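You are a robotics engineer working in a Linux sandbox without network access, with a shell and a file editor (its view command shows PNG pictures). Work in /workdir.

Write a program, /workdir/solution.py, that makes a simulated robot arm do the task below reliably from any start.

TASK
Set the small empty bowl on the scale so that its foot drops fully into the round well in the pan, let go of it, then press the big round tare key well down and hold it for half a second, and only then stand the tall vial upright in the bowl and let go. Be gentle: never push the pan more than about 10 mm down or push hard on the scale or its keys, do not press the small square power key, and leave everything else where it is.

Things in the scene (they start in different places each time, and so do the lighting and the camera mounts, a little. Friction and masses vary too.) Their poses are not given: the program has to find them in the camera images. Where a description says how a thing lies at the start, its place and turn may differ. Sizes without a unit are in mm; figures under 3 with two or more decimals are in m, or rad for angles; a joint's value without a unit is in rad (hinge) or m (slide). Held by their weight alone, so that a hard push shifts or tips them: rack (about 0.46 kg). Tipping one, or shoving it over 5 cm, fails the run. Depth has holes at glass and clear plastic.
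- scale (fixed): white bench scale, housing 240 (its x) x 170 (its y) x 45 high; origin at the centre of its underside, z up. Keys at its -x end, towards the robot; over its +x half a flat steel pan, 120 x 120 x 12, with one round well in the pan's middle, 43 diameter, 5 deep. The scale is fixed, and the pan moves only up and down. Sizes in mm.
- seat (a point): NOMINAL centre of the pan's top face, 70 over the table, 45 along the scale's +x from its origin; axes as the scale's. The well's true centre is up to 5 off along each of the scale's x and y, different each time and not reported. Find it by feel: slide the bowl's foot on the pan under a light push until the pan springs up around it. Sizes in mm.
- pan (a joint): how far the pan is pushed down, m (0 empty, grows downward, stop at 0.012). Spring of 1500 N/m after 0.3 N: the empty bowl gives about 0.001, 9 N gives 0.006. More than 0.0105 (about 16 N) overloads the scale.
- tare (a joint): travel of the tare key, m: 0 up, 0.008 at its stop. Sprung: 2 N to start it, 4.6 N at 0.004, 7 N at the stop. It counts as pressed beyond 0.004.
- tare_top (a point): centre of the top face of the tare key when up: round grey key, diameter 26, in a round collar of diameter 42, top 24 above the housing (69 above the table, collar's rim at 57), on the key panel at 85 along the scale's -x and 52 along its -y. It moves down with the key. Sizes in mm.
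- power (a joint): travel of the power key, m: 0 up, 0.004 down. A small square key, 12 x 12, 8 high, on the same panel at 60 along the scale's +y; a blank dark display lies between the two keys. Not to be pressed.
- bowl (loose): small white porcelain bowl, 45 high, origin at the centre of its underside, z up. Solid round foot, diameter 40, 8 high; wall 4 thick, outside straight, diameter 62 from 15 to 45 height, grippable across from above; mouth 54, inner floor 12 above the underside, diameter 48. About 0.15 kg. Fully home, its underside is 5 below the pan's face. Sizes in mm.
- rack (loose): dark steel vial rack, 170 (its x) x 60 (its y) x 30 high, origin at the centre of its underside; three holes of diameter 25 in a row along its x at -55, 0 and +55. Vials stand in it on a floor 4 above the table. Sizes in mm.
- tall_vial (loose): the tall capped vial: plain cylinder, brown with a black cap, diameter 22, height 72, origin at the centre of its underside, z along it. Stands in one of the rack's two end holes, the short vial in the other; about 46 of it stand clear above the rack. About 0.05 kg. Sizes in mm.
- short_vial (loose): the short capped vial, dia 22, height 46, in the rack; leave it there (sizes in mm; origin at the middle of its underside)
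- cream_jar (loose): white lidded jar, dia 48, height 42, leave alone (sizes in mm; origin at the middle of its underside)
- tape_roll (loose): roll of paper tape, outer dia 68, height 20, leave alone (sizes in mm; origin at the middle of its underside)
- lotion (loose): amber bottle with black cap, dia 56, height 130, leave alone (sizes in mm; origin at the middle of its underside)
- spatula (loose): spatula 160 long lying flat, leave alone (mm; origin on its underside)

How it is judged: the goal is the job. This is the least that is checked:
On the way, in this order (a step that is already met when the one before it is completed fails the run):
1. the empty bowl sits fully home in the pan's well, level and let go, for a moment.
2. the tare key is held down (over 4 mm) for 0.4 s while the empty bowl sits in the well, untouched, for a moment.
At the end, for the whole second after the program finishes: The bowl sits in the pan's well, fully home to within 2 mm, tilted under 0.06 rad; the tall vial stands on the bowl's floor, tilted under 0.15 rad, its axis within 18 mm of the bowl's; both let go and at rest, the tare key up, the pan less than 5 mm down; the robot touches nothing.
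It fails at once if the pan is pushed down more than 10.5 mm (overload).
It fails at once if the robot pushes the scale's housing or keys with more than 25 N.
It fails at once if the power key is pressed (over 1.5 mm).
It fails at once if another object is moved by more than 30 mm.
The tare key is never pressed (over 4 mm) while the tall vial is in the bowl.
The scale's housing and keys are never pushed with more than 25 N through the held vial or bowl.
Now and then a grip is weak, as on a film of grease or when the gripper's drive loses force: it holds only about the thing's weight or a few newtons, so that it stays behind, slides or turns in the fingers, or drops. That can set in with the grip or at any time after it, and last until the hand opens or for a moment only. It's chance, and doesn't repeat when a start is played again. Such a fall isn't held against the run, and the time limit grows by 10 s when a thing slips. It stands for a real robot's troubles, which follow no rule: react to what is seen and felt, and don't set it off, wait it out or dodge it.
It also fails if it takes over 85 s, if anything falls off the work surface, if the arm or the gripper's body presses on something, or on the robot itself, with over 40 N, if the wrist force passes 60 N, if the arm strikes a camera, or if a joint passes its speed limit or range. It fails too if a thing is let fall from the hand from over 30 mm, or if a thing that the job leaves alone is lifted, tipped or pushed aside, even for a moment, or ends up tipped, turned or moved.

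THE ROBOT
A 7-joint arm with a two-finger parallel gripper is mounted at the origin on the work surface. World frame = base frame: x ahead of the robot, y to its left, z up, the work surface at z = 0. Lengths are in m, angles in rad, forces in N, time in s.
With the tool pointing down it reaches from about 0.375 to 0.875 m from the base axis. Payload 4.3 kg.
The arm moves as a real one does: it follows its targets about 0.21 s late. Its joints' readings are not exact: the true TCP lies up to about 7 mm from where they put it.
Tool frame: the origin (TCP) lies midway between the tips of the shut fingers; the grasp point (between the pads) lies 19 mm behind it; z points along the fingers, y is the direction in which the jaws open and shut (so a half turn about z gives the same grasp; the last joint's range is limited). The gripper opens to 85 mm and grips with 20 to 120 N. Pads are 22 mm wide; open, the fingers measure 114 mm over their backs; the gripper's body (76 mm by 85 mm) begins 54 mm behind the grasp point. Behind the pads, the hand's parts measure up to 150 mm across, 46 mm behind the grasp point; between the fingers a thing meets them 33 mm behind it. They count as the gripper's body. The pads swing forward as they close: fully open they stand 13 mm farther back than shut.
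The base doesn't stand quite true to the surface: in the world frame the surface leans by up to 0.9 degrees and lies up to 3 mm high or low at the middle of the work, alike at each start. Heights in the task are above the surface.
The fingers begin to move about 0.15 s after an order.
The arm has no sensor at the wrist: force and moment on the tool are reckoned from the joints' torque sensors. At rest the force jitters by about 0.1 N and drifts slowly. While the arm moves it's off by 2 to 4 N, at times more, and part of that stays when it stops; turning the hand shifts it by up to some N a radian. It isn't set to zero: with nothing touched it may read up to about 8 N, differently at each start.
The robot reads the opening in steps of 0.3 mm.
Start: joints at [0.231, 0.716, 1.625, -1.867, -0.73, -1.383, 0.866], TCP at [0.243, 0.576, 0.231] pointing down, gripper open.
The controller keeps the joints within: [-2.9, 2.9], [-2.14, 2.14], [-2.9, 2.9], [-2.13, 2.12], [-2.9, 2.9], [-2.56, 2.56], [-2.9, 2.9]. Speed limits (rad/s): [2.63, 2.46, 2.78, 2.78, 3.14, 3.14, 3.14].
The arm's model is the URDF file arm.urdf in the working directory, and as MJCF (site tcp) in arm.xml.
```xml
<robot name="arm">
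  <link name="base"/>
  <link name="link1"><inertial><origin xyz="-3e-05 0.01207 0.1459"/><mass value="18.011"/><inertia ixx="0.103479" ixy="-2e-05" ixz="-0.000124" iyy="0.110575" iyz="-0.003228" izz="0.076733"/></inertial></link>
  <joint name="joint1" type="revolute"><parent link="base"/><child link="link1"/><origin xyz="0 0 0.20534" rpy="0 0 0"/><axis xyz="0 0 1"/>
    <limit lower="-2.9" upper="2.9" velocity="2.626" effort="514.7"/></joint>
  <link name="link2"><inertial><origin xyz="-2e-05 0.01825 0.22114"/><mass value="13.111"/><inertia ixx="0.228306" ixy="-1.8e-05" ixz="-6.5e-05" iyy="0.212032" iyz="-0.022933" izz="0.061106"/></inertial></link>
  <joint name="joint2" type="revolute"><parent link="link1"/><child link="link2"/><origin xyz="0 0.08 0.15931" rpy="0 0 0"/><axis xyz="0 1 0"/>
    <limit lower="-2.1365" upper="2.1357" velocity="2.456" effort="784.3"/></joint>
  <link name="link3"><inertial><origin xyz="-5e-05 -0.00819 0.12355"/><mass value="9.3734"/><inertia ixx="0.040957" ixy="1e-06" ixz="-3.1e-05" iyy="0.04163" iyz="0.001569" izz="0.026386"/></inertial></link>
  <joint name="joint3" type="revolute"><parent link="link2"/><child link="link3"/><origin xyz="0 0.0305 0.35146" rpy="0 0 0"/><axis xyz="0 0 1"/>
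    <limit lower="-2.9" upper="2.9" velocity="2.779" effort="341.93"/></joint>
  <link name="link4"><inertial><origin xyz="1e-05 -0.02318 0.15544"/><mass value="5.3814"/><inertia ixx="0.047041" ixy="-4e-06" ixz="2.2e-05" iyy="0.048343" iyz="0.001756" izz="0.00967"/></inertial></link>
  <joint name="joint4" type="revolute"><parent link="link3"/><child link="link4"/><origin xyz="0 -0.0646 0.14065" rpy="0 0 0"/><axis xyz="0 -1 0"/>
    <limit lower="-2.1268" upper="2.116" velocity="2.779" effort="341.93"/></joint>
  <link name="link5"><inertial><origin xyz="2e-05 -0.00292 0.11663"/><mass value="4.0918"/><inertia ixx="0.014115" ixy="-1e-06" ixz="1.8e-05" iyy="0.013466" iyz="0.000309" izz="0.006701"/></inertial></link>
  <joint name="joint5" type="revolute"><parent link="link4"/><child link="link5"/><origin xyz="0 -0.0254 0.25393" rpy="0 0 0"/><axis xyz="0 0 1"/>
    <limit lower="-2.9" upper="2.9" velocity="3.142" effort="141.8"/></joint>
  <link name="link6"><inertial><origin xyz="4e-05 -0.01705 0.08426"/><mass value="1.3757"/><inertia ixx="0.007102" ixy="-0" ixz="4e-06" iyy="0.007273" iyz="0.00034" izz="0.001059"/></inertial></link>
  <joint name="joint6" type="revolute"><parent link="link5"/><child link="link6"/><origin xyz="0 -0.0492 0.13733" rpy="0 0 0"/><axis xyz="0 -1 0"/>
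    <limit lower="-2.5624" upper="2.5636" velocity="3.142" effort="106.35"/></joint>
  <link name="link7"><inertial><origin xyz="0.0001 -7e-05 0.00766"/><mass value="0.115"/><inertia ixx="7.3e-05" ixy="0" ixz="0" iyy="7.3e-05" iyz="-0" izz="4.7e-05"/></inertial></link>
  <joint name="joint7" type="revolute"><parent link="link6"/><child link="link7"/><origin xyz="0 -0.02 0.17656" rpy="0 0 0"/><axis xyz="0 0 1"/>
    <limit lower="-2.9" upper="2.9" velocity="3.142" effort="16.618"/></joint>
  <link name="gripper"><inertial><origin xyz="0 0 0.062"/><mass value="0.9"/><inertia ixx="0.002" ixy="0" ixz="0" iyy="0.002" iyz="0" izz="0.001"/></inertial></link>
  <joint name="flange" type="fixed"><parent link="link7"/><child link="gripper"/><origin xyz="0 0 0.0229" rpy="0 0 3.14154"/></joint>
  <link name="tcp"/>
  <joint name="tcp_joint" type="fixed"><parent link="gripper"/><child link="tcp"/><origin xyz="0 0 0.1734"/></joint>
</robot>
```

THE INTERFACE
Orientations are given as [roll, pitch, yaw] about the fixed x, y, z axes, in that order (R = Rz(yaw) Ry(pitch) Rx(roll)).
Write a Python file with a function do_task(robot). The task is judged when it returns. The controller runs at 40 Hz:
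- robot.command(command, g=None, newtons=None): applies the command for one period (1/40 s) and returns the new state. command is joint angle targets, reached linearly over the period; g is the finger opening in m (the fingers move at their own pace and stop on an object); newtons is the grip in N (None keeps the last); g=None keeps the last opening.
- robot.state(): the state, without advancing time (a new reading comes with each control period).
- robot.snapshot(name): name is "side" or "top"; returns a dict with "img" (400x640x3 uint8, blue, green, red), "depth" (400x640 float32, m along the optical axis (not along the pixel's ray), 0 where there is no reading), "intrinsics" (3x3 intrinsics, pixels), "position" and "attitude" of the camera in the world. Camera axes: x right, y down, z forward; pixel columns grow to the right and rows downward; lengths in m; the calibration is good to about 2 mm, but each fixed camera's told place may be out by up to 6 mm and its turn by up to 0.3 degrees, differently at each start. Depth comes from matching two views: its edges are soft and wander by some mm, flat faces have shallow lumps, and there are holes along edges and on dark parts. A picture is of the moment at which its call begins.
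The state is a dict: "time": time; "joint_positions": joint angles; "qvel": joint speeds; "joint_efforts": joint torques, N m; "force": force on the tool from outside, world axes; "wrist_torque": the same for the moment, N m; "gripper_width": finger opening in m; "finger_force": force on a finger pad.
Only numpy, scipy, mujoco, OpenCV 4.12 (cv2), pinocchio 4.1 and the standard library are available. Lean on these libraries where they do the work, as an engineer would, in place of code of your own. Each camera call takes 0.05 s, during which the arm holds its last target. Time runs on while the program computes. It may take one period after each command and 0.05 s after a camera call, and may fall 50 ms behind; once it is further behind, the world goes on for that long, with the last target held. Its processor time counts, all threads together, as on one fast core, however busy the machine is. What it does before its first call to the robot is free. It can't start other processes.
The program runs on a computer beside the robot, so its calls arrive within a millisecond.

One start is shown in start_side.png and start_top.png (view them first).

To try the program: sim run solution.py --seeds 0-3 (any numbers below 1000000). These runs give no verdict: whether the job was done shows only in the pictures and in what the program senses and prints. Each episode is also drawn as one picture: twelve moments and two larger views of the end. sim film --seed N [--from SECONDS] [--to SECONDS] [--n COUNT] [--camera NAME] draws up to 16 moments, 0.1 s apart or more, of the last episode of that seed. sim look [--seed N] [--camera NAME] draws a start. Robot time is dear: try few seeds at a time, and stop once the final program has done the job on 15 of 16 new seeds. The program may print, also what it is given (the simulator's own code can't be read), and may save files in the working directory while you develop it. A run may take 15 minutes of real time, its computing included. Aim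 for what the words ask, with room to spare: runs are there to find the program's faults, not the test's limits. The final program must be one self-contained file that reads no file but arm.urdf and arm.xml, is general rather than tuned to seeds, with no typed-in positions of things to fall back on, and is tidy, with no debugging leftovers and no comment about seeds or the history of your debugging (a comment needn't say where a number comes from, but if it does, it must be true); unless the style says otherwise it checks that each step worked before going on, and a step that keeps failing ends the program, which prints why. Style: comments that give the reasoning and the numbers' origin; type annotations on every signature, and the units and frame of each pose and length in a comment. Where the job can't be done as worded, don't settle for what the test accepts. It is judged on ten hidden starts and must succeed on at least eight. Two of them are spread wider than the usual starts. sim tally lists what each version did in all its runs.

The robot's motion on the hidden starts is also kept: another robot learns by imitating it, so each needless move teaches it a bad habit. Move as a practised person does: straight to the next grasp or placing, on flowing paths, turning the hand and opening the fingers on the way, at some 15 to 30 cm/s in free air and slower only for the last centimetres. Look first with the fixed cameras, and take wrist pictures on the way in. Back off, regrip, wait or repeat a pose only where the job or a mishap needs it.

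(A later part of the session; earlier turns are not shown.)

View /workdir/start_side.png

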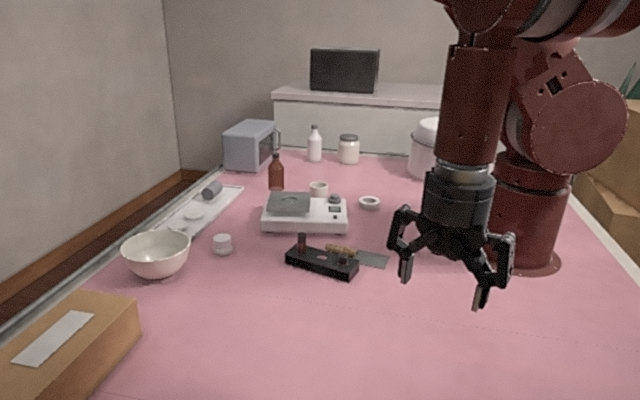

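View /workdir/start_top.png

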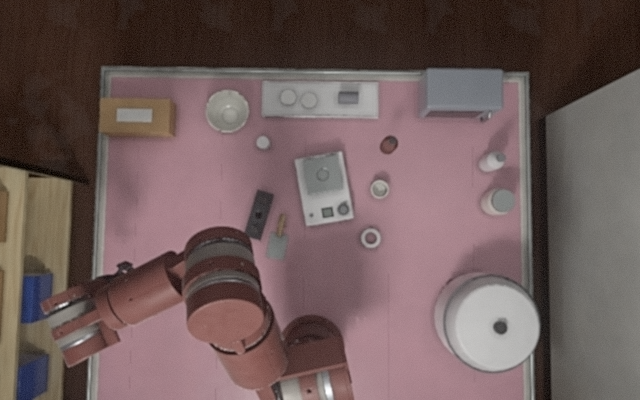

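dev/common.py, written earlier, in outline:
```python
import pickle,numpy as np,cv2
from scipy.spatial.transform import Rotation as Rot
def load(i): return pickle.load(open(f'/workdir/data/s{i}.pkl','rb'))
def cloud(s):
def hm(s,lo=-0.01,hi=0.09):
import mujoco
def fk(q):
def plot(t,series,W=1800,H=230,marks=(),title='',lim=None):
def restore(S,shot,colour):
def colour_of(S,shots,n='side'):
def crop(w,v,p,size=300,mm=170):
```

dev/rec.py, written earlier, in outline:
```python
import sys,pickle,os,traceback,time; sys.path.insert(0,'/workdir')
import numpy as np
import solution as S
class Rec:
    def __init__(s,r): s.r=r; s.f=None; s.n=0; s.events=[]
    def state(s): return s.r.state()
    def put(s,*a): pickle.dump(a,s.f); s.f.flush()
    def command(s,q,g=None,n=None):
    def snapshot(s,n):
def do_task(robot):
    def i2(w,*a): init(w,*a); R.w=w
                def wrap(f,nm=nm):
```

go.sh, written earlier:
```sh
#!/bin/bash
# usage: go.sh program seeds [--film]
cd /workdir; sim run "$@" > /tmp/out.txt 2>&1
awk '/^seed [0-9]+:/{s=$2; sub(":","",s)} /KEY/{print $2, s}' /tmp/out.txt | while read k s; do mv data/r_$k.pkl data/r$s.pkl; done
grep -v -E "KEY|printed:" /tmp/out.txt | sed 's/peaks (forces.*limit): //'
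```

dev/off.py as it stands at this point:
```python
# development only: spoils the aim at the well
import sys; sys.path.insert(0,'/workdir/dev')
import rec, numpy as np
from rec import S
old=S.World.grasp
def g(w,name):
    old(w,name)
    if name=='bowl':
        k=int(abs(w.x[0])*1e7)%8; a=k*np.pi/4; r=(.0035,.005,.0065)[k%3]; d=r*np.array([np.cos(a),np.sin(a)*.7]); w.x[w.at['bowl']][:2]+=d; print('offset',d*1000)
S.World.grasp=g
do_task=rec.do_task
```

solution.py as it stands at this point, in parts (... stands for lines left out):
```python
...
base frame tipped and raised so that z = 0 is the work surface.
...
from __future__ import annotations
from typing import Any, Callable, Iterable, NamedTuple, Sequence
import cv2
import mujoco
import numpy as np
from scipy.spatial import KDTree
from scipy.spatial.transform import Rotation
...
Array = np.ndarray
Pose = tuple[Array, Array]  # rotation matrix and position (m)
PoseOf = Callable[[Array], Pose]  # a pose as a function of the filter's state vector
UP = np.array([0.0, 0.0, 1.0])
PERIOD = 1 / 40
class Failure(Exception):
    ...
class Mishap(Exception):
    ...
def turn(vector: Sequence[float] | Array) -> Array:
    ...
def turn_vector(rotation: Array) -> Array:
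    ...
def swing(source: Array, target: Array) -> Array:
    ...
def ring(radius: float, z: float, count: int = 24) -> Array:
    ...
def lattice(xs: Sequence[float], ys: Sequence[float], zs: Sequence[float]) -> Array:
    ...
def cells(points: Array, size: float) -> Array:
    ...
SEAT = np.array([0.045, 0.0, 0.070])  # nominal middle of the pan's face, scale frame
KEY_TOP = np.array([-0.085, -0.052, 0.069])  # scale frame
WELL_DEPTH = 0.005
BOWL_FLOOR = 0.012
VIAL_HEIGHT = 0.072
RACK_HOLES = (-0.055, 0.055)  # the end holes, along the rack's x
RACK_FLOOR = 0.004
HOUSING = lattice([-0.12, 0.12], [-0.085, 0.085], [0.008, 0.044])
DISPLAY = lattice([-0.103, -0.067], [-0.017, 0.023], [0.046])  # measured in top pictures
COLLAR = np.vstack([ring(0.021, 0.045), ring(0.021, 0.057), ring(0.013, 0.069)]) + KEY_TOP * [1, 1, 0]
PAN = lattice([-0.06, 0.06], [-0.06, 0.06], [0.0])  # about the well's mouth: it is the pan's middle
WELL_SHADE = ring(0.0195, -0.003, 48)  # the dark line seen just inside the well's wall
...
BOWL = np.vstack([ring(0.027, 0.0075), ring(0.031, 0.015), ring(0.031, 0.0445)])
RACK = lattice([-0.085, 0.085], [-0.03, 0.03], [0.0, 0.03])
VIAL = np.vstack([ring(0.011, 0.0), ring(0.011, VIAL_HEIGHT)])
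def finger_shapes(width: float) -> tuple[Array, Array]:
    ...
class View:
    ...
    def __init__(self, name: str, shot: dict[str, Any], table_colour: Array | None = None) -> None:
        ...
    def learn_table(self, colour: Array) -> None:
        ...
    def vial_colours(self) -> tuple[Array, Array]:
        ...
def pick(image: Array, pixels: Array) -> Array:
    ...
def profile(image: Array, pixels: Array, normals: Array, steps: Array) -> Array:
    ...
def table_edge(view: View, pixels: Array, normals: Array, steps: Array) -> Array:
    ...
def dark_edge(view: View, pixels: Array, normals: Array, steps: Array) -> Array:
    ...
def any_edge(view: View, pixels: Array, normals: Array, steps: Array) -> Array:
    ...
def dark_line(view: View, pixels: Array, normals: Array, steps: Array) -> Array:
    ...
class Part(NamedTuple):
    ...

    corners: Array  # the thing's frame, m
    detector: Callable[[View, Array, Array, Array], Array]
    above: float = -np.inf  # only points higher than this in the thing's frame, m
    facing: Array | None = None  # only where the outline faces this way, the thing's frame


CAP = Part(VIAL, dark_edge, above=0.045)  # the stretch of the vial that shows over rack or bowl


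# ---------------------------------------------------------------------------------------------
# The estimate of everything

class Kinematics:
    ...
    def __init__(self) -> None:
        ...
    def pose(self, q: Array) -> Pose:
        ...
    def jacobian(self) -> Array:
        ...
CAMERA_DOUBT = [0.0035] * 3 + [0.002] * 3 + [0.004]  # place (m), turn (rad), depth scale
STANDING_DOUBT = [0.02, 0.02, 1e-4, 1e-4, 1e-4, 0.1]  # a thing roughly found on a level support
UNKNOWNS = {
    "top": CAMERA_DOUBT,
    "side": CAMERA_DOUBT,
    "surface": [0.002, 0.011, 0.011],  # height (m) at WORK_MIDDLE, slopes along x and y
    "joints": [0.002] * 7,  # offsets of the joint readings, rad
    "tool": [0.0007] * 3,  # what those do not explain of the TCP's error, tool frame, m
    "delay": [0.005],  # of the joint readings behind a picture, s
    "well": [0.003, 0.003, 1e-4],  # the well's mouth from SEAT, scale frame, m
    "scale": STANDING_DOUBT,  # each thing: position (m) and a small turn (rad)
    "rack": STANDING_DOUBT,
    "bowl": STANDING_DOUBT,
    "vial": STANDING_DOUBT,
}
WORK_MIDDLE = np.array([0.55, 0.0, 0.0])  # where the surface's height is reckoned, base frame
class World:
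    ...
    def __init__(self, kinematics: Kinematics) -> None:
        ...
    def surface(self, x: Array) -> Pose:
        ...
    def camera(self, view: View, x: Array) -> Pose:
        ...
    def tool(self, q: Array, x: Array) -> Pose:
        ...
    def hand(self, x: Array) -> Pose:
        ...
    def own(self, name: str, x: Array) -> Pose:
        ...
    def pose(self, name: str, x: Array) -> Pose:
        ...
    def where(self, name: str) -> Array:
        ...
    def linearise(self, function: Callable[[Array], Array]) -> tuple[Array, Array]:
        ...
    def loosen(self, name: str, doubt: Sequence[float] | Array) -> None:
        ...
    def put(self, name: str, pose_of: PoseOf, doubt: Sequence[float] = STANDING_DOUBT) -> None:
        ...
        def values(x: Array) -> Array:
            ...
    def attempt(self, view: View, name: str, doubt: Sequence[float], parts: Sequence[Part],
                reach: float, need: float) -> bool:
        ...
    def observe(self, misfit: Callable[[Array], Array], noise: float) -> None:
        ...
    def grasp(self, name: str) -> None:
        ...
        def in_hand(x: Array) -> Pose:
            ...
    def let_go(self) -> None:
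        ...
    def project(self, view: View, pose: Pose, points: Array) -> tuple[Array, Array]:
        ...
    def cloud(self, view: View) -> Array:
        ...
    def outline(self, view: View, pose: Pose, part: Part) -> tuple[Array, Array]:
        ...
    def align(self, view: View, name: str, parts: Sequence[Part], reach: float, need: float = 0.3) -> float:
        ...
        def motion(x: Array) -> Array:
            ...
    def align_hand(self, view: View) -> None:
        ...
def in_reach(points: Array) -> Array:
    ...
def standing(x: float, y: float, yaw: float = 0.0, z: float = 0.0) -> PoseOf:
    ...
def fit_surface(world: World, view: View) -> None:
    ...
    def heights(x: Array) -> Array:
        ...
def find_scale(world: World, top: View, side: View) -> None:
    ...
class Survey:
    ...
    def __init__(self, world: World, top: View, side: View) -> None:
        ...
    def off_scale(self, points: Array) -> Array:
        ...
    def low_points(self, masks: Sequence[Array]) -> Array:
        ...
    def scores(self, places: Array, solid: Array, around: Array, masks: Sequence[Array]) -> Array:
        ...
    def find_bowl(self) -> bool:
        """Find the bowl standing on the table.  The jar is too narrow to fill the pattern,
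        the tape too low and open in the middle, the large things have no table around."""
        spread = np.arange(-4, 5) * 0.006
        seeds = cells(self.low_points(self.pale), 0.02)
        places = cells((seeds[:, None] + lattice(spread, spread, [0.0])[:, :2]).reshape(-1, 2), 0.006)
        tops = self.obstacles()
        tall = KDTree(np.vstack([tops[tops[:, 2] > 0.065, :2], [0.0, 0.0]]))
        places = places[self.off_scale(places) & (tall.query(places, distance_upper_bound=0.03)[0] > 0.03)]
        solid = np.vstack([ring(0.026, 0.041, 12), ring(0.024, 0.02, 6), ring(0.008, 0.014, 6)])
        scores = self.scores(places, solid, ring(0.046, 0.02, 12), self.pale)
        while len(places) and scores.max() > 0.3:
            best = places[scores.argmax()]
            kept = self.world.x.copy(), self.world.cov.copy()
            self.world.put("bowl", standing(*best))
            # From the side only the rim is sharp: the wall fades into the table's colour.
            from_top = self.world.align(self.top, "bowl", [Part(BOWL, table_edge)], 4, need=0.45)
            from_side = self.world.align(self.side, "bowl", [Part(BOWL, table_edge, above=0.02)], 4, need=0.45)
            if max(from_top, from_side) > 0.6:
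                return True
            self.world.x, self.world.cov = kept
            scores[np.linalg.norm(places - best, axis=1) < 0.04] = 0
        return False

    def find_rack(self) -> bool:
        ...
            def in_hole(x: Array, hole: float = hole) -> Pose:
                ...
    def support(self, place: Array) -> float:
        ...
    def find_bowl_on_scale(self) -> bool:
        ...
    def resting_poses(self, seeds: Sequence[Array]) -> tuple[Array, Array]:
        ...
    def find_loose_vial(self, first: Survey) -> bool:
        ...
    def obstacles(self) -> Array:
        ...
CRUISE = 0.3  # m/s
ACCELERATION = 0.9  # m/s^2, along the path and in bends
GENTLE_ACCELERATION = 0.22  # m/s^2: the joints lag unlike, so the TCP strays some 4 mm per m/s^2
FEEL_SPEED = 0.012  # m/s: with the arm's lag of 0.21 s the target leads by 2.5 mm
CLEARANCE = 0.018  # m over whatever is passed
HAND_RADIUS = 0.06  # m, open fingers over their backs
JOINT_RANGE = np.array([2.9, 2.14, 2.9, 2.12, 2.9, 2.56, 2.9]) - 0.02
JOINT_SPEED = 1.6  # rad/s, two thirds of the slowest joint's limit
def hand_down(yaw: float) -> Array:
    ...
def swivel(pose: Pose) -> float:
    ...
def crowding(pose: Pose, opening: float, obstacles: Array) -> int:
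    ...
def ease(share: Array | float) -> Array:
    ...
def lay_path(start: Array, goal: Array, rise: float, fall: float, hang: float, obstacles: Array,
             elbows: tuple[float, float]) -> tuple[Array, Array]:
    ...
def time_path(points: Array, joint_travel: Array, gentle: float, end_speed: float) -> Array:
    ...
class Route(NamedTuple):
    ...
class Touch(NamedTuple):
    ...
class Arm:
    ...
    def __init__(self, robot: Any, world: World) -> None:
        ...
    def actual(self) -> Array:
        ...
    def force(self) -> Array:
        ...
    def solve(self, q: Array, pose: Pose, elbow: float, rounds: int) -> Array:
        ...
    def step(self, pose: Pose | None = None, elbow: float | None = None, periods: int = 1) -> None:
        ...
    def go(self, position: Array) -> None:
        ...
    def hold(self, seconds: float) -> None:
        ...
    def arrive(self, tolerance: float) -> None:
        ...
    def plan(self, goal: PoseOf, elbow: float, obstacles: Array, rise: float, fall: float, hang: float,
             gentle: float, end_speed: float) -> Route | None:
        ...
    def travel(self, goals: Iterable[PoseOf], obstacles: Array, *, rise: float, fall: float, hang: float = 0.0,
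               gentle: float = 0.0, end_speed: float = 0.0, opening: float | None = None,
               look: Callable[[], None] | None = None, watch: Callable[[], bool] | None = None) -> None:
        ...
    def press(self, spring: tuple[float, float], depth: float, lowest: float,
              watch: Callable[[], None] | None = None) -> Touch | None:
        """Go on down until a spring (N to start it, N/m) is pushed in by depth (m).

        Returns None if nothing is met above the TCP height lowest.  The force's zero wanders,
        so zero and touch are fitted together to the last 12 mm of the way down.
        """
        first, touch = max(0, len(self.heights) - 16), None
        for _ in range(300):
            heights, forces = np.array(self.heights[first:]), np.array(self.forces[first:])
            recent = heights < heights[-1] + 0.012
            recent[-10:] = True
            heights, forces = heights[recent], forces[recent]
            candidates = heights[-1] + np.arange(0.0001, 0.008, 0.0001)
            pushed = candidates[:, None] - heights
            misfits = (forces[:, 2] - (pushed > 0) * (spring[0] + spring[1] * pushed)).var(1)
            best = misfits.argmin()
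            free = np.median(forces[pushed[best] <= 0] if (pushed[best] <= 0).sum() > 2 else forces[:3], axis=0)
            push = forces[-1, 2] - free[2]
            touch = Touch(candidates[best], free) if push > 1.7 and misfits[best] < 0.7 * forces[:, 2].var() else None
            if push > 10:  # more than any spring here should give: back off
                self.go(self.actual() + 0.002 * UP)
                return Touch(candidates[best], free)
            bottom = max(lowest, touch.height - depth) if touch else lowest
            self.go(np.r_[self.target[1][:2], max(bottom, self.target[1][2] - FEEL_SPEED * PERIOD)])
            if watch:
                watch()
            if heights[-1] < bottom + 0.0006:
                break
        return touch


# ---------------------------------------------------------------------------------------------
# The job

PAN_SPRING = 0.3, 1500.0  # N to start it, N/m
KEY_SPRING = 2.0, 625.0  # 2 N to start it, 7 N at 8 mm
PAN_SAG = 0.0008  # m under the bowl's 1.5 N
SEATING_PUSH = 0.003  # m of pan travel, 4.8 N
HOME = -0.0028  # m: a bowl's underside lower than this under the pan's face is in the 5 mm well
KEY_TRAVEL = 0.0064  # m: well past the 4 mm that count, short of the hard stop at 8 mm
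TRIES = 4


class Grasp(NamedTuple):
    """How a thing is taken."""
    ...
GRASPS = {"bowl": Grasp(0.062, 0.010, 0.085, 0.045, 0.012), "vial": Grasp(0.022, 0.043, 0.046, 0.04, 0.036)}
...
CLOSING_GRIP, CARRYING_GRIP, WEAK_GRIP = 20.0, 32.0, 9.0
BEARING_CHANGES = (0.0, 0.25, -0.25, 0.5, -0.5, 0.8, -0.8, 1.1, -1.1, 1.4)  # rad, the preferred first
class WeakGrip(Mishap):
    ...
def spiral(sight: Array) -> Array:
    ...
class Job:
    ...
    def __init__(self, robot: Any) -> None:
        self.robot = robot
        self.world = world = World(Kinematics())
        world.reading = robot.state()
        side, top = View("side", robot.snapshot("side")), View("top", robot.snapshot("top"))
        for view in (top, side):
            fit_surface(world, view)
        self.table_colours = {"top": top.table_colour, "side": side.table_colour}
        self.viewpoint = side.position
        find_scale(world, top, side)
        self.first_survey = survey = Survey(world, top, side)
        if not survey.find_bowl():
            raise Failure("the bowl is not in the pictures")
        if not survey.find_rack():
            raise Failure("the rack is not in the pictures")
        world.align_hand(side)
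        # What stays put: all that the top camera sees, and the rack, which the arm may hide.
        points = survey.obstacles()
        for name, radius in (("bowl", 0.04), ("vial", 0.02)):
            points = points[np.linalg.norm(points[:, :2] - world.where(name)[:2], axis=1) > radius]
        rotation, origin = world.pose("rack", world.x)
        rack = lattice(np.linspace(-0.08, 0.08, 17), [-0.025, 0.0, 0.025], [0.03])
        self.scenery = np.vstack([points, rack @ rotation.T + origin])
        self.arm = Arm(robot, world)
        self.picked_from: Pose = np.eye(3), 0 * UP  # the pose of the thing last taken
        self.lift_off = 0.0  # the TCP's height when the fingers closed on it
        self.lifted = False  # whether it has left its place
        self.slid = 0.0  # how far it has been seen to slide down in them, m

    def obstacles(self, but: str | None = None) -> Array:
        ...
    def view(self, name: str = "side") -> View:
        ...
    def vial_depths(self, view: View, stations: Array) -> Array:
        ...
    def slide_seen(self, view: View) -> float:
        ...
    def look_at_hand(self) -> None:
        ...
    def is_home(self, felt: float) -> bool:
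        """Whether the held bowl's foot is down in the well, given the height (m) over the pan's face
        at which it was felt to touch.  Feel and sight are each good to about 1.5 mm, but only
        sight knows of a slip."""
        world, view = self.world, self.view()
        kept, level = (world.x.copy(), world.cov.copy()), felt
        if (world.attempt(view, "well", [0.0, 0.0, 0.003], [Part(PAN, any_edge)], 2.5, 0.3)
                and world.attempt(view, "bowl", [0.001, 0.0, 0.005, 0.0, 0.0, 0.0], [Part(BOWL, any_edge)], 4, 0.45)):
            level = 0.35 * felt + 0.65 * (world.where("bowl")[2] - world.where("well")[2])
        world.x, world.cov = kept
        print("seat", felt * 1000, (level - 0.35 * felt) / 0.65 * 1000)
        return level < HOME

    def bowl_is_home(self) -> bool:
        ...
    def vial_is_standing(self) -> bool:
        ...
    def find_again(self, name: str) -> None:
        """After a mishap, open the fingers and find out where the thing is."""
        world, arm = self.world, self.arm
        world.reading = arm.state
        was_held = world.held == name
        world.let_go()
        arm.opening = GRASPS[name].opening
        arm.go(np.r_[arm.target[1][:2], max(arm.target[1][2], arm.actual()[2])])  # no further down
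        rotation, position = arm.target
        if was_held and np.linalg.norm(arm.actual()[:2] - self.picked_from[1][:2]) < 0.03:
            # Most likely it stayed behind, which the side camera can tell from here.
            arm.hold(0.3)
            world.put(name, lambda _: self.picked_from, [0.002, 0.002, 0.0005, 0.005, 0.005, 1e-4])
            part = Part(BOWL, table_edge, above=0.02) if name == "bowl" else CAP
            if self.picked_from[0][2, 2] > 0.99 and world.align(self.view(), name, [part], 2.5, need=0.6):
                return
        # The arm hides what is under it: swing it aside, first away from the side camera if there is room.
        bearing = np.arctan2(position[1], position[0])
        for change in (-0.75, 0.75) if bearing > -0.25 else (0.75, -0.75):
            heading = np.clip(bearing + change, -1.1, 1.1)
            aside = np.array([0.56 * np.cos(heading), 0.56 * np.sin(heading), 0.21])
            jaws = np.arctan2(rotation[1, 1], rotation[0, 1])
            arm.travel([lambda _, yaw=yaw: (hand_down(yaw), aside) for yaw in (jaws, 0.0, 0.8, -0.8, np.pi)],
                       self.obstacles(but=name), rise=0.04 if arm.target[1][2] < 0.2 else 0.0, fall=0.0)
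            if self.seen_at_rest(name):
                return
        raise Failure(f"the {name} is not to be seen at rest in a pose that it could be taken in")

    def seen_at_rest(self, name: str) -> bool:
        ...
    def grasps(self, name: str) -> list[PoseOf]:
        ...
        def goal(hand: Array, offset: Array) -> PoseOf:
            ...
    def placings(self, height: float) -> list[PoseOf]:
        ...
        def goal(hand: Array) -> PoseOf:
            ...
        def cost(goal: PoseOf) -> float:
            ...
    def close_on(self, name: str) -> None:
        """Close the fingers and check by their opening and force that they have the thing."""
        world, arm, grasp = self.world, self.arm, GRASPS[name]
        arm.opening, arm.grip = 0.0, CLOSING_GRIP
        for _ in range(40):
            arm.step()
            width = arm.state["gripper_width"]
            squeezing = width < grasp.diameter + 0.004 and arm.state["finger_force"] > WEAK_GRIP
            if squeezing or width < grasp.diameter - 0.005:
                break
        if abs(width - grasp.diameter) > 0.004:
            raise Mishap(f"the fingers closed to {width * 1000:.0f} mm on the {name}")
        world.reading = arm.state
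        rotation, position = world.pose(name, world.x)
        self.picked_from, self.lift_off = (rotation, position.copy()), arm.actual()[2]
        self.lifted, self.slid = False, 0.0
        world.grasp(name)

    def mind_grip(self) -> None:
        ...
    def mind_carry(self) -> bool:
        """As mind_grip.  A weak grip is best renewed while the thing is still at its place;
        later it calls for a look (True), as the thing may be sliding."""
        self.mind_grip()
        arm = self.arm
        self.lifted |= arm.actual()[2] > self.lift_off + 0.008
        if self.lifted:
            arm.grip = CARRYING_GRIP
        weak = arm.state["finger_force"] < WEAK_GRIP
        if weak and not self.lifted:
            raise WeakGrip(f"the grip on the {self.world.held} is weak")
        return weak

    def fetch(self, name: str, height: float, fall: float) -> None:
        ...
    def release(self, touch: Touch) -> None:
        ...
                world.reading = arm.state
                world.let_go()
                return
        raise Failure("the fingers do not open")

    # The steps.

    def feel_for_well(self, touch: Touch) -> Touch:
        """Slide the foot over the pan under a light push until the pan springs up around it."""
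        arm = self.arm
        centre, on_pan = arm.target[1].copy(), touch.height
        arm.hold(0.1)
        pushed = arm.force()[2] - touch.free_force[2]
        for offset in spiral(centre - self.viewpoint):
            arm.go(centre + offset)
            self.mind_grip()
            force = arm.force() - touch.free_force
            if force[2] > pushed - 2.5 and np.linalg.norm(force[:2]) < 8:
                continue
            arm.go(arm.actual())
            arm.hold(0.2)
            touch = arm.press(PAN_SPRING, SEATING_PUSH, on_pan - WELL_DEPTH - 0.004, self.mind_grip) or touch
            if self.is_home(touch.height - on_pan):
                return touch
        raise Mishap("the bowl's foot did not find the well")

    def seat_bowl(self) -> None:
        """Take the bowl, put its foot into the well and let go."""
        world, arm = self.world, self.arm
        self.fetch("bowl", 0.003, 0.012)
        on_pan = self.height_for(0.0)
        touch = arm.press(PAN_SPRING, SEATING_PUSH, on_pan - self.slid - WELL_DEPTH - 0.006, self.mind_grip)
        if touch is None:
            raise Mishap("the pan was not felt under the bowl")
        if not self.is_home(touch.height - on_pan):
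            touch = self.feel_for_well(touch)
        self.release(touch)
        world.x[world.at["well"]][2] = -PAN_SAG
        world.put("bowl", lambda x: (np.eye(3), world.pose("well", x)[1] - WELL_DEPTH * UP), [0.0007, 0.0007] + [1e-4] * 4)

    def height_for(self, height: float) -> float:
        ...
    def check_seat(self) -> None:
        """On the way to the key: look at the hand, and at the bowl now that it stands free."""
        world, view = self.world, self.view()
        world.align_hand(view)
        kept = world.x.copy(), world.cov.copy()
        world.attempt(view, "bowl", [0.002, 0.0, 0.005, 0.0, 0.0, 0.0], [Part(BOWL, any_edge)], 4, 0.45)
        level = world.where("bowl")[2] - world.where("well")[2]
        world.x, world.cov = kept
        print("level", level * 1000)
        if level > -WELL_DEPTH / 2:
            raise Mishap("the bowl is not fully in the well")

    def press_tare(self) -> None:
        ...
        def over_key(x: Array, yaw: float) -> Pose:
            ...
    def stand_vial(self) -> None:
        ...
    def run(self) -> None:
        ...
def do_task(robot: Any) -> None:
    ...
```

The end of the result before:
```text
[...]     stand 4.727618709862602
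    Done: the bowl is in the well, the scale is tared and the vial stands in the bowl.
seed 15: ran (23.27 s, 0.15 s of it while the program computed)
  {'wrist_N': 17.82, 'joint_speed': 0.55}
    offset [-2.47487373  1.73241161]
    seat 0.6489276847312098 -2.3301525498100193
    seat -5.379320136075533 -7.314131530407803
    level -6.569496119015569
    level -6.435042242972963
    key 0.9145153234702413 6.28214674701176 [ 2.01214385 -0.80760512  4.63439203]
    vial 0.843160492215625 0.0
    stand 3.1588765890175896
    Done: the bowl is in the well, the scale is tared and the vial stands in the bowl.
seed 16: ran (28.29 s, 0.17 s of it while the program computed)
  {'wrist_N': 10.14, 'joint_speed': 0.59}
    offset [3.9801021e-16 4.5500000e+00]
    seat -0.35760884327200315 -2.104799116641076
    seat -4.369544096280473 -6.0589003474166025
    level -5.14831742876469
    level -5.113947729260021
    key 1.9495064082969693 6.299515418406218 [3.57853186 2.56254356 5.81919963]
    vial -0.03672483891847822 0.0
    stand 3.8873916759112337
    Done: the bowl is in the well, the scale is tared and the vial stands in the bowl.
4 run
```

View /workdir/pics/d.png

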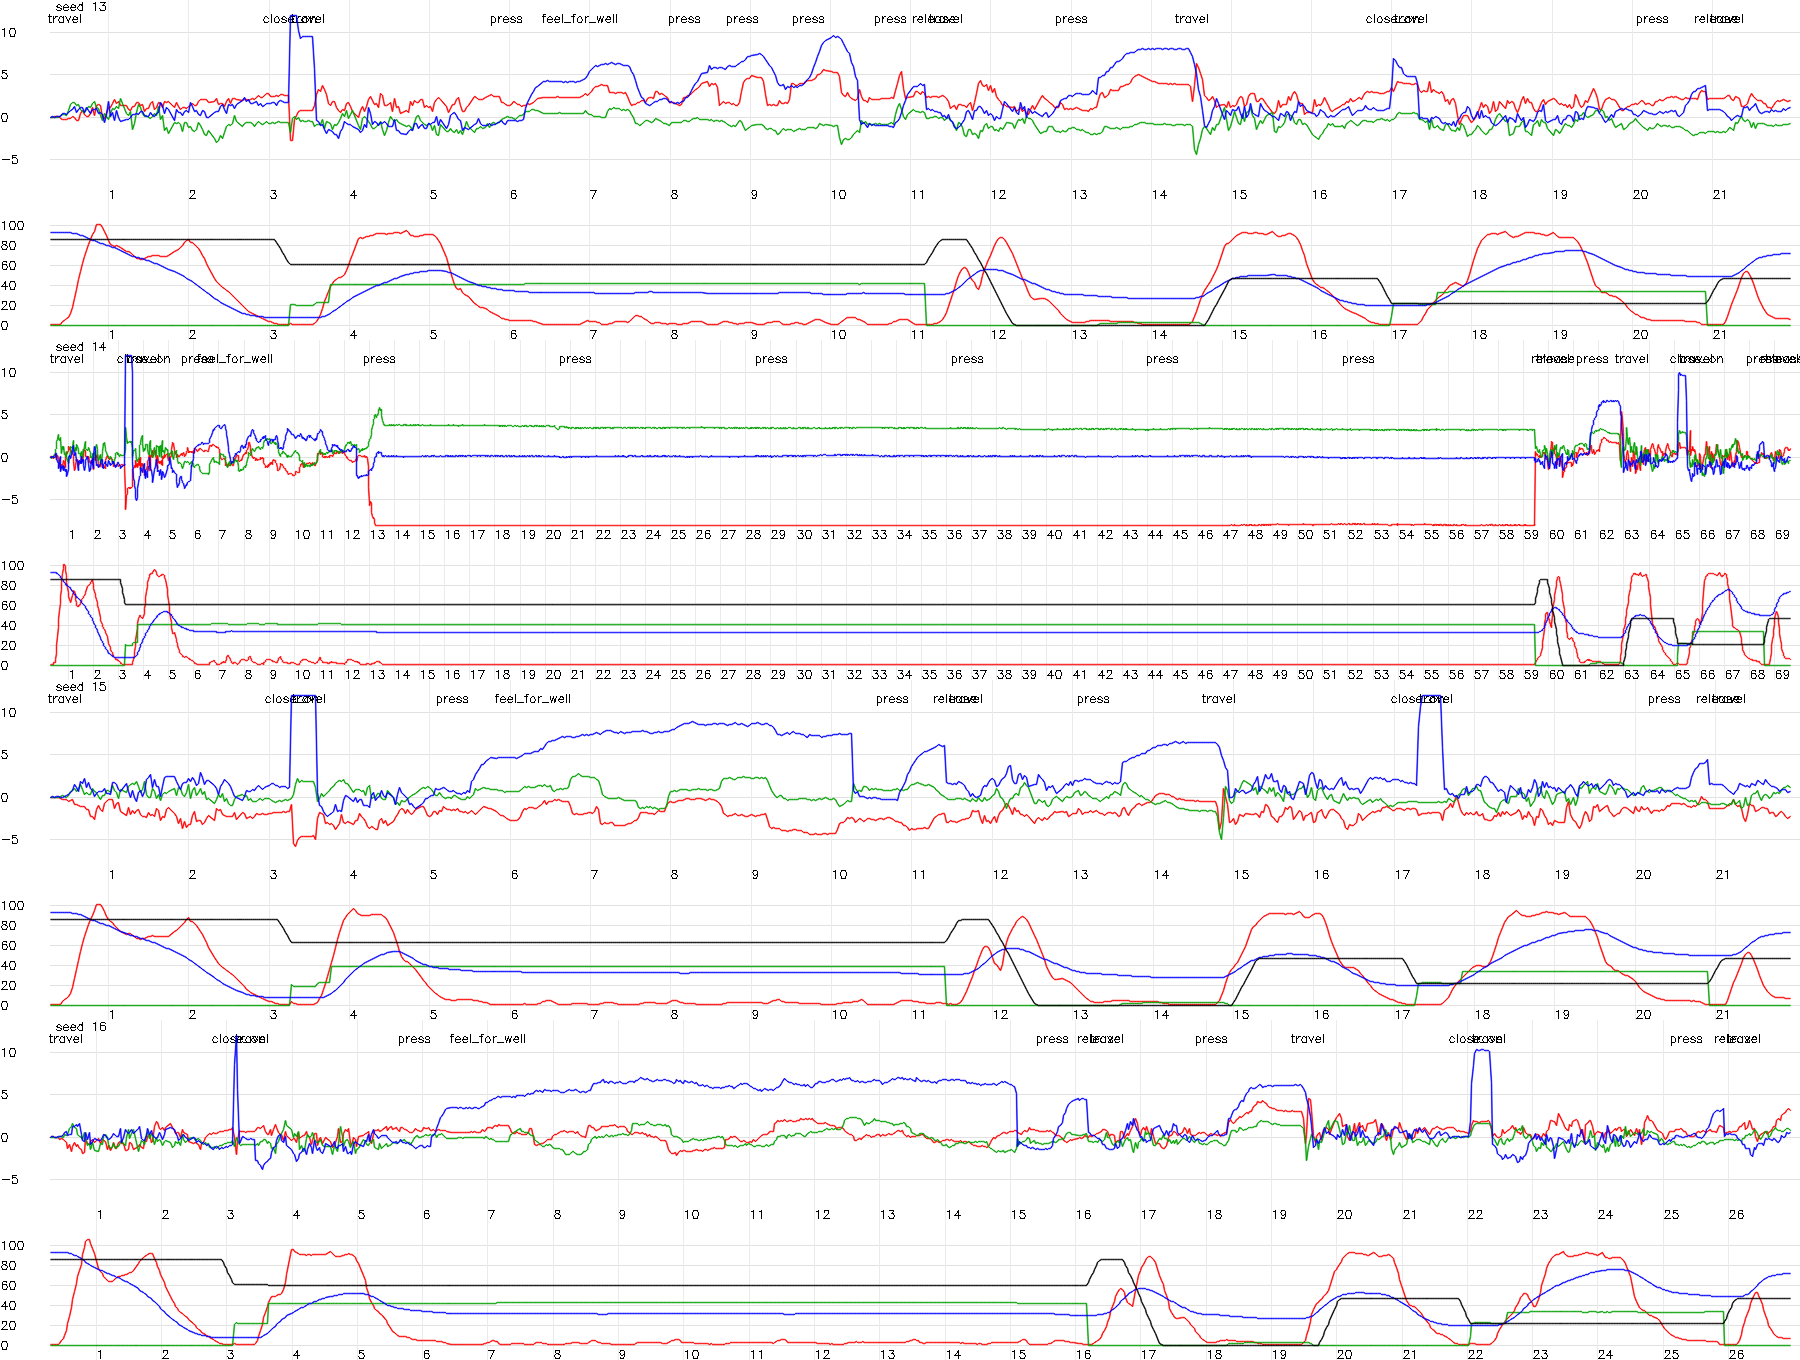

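```bash
cd /workdir; cat > dev/c8.py <<'E'
import sys; sys.path.insert(0,'/workdir')
from common import *
import solution as S
np.set_printoptions(precision=1,suppress=True,linewidth=200,floatmode='fixed')
V=[S.Part(S.BOWL,S.any_edge),S.Part(S.BOWL,S.any_edge,above=.03),S.Part(S.BOWL,S.table_edge,above=.03),S.Part(S.BOWL,S.any_edge,facing=-S.UP)]
for i in sys.argv[1:]:
    log,shots,ev=run(i); col=colour_of(S,shots); side=[s for s in shots[2:] if s[0]=='side']; T=np.array([s[1]['time'] for s in side])
    rel=[t for t,n in ev if n=='release'][0]; k=np.searchsorted(T,rel); k0=np.searchsorted(T,[t for t,n in ev if n=='press'][0])
    for tag,j in (('first',k0),('held',k-1),('free',k),('free',k+1)):
        if tag=='first' and j==k-1: continue
        o=[]
        for part in V:
            w,v=restore(S,side[j],col)
            a=tag=='free' or w.attempt(v,'well',[0,0,.003],[S.Part(S.PAN,S.any_edge)],2.5,.3)
            b=w.attempt(v,'bowl',[.002,0,.005,0,0,0],[part],4,.45); o.append((w.where('bowl')-w.where('well'))[2]*1000 if a and b else np.nan)
        print(i,tag.ljust(5),np.array(o),'pan %.1f'%(w.x[w.at['well']][2]*1000))
E
OMP_NUM_THREADS=1 python dev/c8.py 7 8 9 10 11 12 13 14 15 16
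```

```text
7 held  [-5.3 -6.2 -4.9 -3.7] pan -2.4
7 free  [-4.2 -8.1 -4.4 -4.0] pan -0.8
7 free  [-6.8 -8.1 -4.6 -4.0] pan -0.8
8 held  [-5.4 -4.2 -7.9 -5.6] pan -1.1
8 free  [-4.6 -5.0 -7.8 -3.9] pan -0.8
8 free  [-4.2 -4.2 -6.8 -3.4] pan -0.8
9 held  [-6.5 -5.8  nan -5.7] pan -1.1
9 free  [-4.9 -5.3 -5.2 -4.2] pan -0.8
9 free  [-4.8 -5.4 -5.5 -4.1] pan -0.8
10 held  [-5.4 -5.6  nan -4.4] pan -1.8
10 free  [-4.3 -4.2 -4.5 -4.2] pan -0.8
10 free  [-4.3 -4.3 -4.4 -3.9] pan -0.8
11 held  [-7.4 -7.7 -6.9 -5.8] pan -2.4
11 free  [-7.8 -8.7 -5.2 -5.1] pan -0.8
11 free  [-7.4 -8.4 -5.4 -5.1] pan -0.8
12 first [-1.2  0.7  0.3 -0.6] pan -7.3
12 held  [-5.3 -5.0 -4.3 -4.1] pan -7.5
12 free  [-12.2 -12.9 -10.2 -11.4] pan -0.8
12 free  [-12.2 -12.8 -10.0 -11.4] pan -0.8
13 first [0.6 0.1 nan 1.3] pan -1.6
13 held  [-3.7 -3.4  nan -3.6] pan -1.2
13 free  [-3.8 -3.6 -5.1 -3.4] pan -0.8
13 free  [-3.7 -3.8 -4.9 -3.3] pan -0.8
14 first [ 1.1 -1.1  nan -3.8] pan -2.0
14 held  [-5.5 -6.9  nan -8.8] pan -1.3
14 free  [-6.8 -7.1 -4.4  nan] pan -0.8
14 free  [-6.5 -7.1 -4.2 -1.9] pan -0.8
15 first [-2.4 -1.7  nan -3.5] pan -2.4
15 held  [-7.4 -7.5 -6.3 -6.7] pan -3.1
15 free  [-6.6 -6.6 -4.0 -6.2] pan -0.8
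15 free  [-6.4 -6.6 -4.2 -5.9] pan -0.8
16 first [-2.5 -3.5  nan -0.8] pan -1.9
16 held  [-5.0 -5.8  nan -6.0] pan -2.5
16 free  [-5.1 -6.6 -4.4 -3.4] pan -0.8
16 free  [-5.1 -6.5 -4.4 -2.9] pan -0.8
```

```bash
cd /workdir; python - <<'E'
s=open('solution.py').read()
def rep(a,b,n=1):
    global s
    assert s.count(a)>=1,a
    s=s.replace(a,b)
a=s.index("    def feel_for_well("); b=s.index("    def seat_bowl(")
s=s[:a]+'''    def feel_for_well(self, touch: Touch) -> Touch:
        """Slide the foot over the pan under a light push until the pan springs up around it."""
        arm = self.arm
        centre, sink = arm.target[1].copy(), 0.0
        for offset in spiral(centre - self.viewpoint):
            arm.go(centre + offset - sink * UP)
            self.mind_grip()
            force = arm.forces[-1] - touch.free_force
            # The push wanders by newtons as the joints reverse, but only the well takes it away at a stroke.
            dropped = np.median(arm.forces[-6:-2], axis=0)[2] - arm.forces[-1][2] > 2.3
            # Friction gives under 4 N: more is the well's wall.
            against_wall = np.linalg.norm(force[:2]) > 7
            if dropped or against_wall:
                arm.go(np.r_[arm.actual()[:2] + against_wall * 0.001 * force[:2] / np.linalg.norm(force[:2]),
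                             arm.target[1][2]])
                arm.hold(0.4)
                return arm.press(PAN_SPRING, 0.002, touch.height - WELL_DEPTH - 0.004, self.mind_grip) or touch
            sink = np.clip(sink + 0.03 * (SEARCH_PUSH - force[2]) / PAN_SPRING[1], -0.002, 0.002)
        raise Mishap("the bowl's foot did not find the well")

'''+s[b:]
rep("HOME = -0.0028  # m: a bowl's underside lower than this under the pan's face is in the 5 mm well","SEARCH_PUSH = 5.5  # N while sliding, a third of the overload\nHOME = -WELL_DEPTH / 2  # m over the pan's face: a bowl whose underside is lower is in the well")
rep('''            level = 0.35 * felt + 0.65 * (world.where("bowl")[2] - world.where("well")[2])''','''            seen = world.where("bowl")[2] - world.where("well")[2]
            print("seen", seen * 1000)
            level += (0.8 if self.was_weak or self.slid else 0.4) * (seen - felt)''')
rep('''        print("seat", felt * 1000, (level - 0.35 * felt) / 0.65 * 1000)\n''','''        print("felt", felt * 1000)\n''')
rep("Feel and sight are each good to about 1.5 mm, but only\n        sight knows of a slip.","Feel is good to about 1 mm and sight to 1.5 mm, but only\n        sight knows of a slip.")
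rep("self.lifted, self.slid = False, 0.0","self.lifted, self.was_weak, self.slid = False, False, 0.0")
rep("        self.slid = 0.0  # how","        self.was_weak = False  # whether the grip on it has given way since\n        self.slid = 0.0  # how")
rep('''is weak")
        return weak''','''is weak")
        self.was_weak |= weak
        return weak''')
rep('''[0.002, 0.0, 0.005, 0.0, 0.0, 0.0], [Part(BOWL, any_edge)], 4, 0.45)''','''[0.002, 0.0, 0.005, 0.0, 0.0, 0.0], [RIM], 4, 0.45)''')
rep("if level > -WELL_DEPTH / 2:","if level > HOME:")
rep("CAP = Part(","RIM = Part(BOWL, table_edge, above=0.025)  # from the side, the bowl's wall fades into the table's colour\nCAP = Part(")
rep('''            # From the side only the rim is sharp: the wall fades into the table's colour.\n''','')
rep("[Part(BOWL, table_edge, above=0.02)]","[RIM]")
rep("Part(BOWL, table_edge, above=0.02) if","RIM if")
rep('''            touch = Touch(candidates[best], free) if push > 1.7 and misfits[best] < 0.7 * forces[:, 2].var() else None
            if push > 10:''','''            # It takes more to believe in a touch than to go on believing in it.
            touched = push > 1.0 if touch else push > 1.7 and misfits[best] < 0.7 * forces[:, 2].var()
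            touch = Touch(candidates[best], free) if touched else None
            if push > 9:''')
rep("        for _ in range(300):\n            heights","        for _ in range(round((max(0.0, self.target[1][2] - lowest) / FEEL_SPEED + 1.0) / PERIOD)):\n            heights")
rep("first, touch = max(0, len(self.heights) - 16), None","first, touch = max(0, len(self.heights) - 14), None")
open('solution.py','w').write(s)
E
cat > dev/drop2.py <<'E'
# development only: lets the thing fall once in mid-carry
import sys; sys.path.insert(0,'/workdir/dev')
import rec, numpy as np
from rec import S
ST={}; THING='vial'
def cmd(R,q,g,n):
    w=R.w
    if w.held==THING and 't' not in ST:
        D=[.3,.2,.13,.08,.06,.11][int(float(R.key)*1e5)%6]; p=R.job.arm.actual()
        if np.linalg.norm((p-w.where('well'))[:2])<D and p[2]>(.12 if THING=='vial' else .05): ST['t']=R.state()['time']; print('drop at',D)
    if 't' in ST and w.held and R.state()['time']<ST['t']+.175: g=S.GRASPS[THING].diameter+.014
    return q,g,n
rec.HOOK['cmd']=cmd
do_task=rec.do_task
E
dev/go.sh dev/drop2.py --seeds 17-20 | grep -v -E "felt|seen -|level|key"
```

```text
seed 17: ran (40.4 s, 0.17 s of it while the program computed)
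  {'wrist_N': 18.08, 'joint_speed': 0.55}
    the bowl's foot did not find the well: looking for it
    drop at 0.3
    the vial slipped out of the fingers: looking for it
    vial score 0.8661996952105255 2
    vial score 0.8863117596366692 2
    vial score 0.873957629614857 2
    vial score 0.9074847881734058 2
    Stopped: there is no room for the fingers beside the fallen vial
seed 18: ran (29.86 s, 0.18 s of it while the program computed)
  {'wrist_N': 18.56, 'joint_speed': 0.57}
    the grip on the vial is weak: taking it again
    drop at 0.11
    vial 20.258677223605428 0.0
    stand inf
    the vial is not seen to stand in the bowl: looking for it
    vial score 0.5052162582178426 1
    vial score 0.5089582253567642 1
    vial 4.2165734196167595 0.0
    stand 3.938403729083939
    Done: the bowl is in the well, the scale is tared and the vial stands in the bowl.
seed 19: ran (27.38 s, 0.18 s of it while the program computed)
  {'wrist_N': 17.25, 'joint_speed': 0.58}
    the bowl has slid 7 mm in the fingers
    drop at 0.06
    the vial slipped out of the fingers: looking for it
    vial score 1.2194814147487705 2
    vial score 1.1986332323085662 2
    vial 4.400922068112434 0.0
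    stand -1.0209567472714287
    Done: the bowl is in the well, the scale is tared and the vial stands in the bowl.
seed 20: ran (29.53 s, 0.16 s of it while the program computed)
  {'wrist_N': 24.47, 'joint_speed': 0.57}
    the bowl has slid 5 mm in the fingers
    drop at 0.06
    the vial slipped out of the fingers: looking for it
    vial score 0.9583495884191962 2
    vial score 0.9700553289525065 2
    vial 2.7744080312933352 0.0
    stand 3.712154336967144
    Done: the bowl is in the well, the scale is tared and the vial stands in the bowl.
seed 17 drawn, picture: /workdir/pics/film_72_17.png
seed 18 drawn, picture: /workdir/pics/film_72_18.png
seed 19 drawn, picture: /workdir/pics/film_72_19.png
seed 20 drawn, picture: /workdir/pics/film_72_20.png
4 run
```

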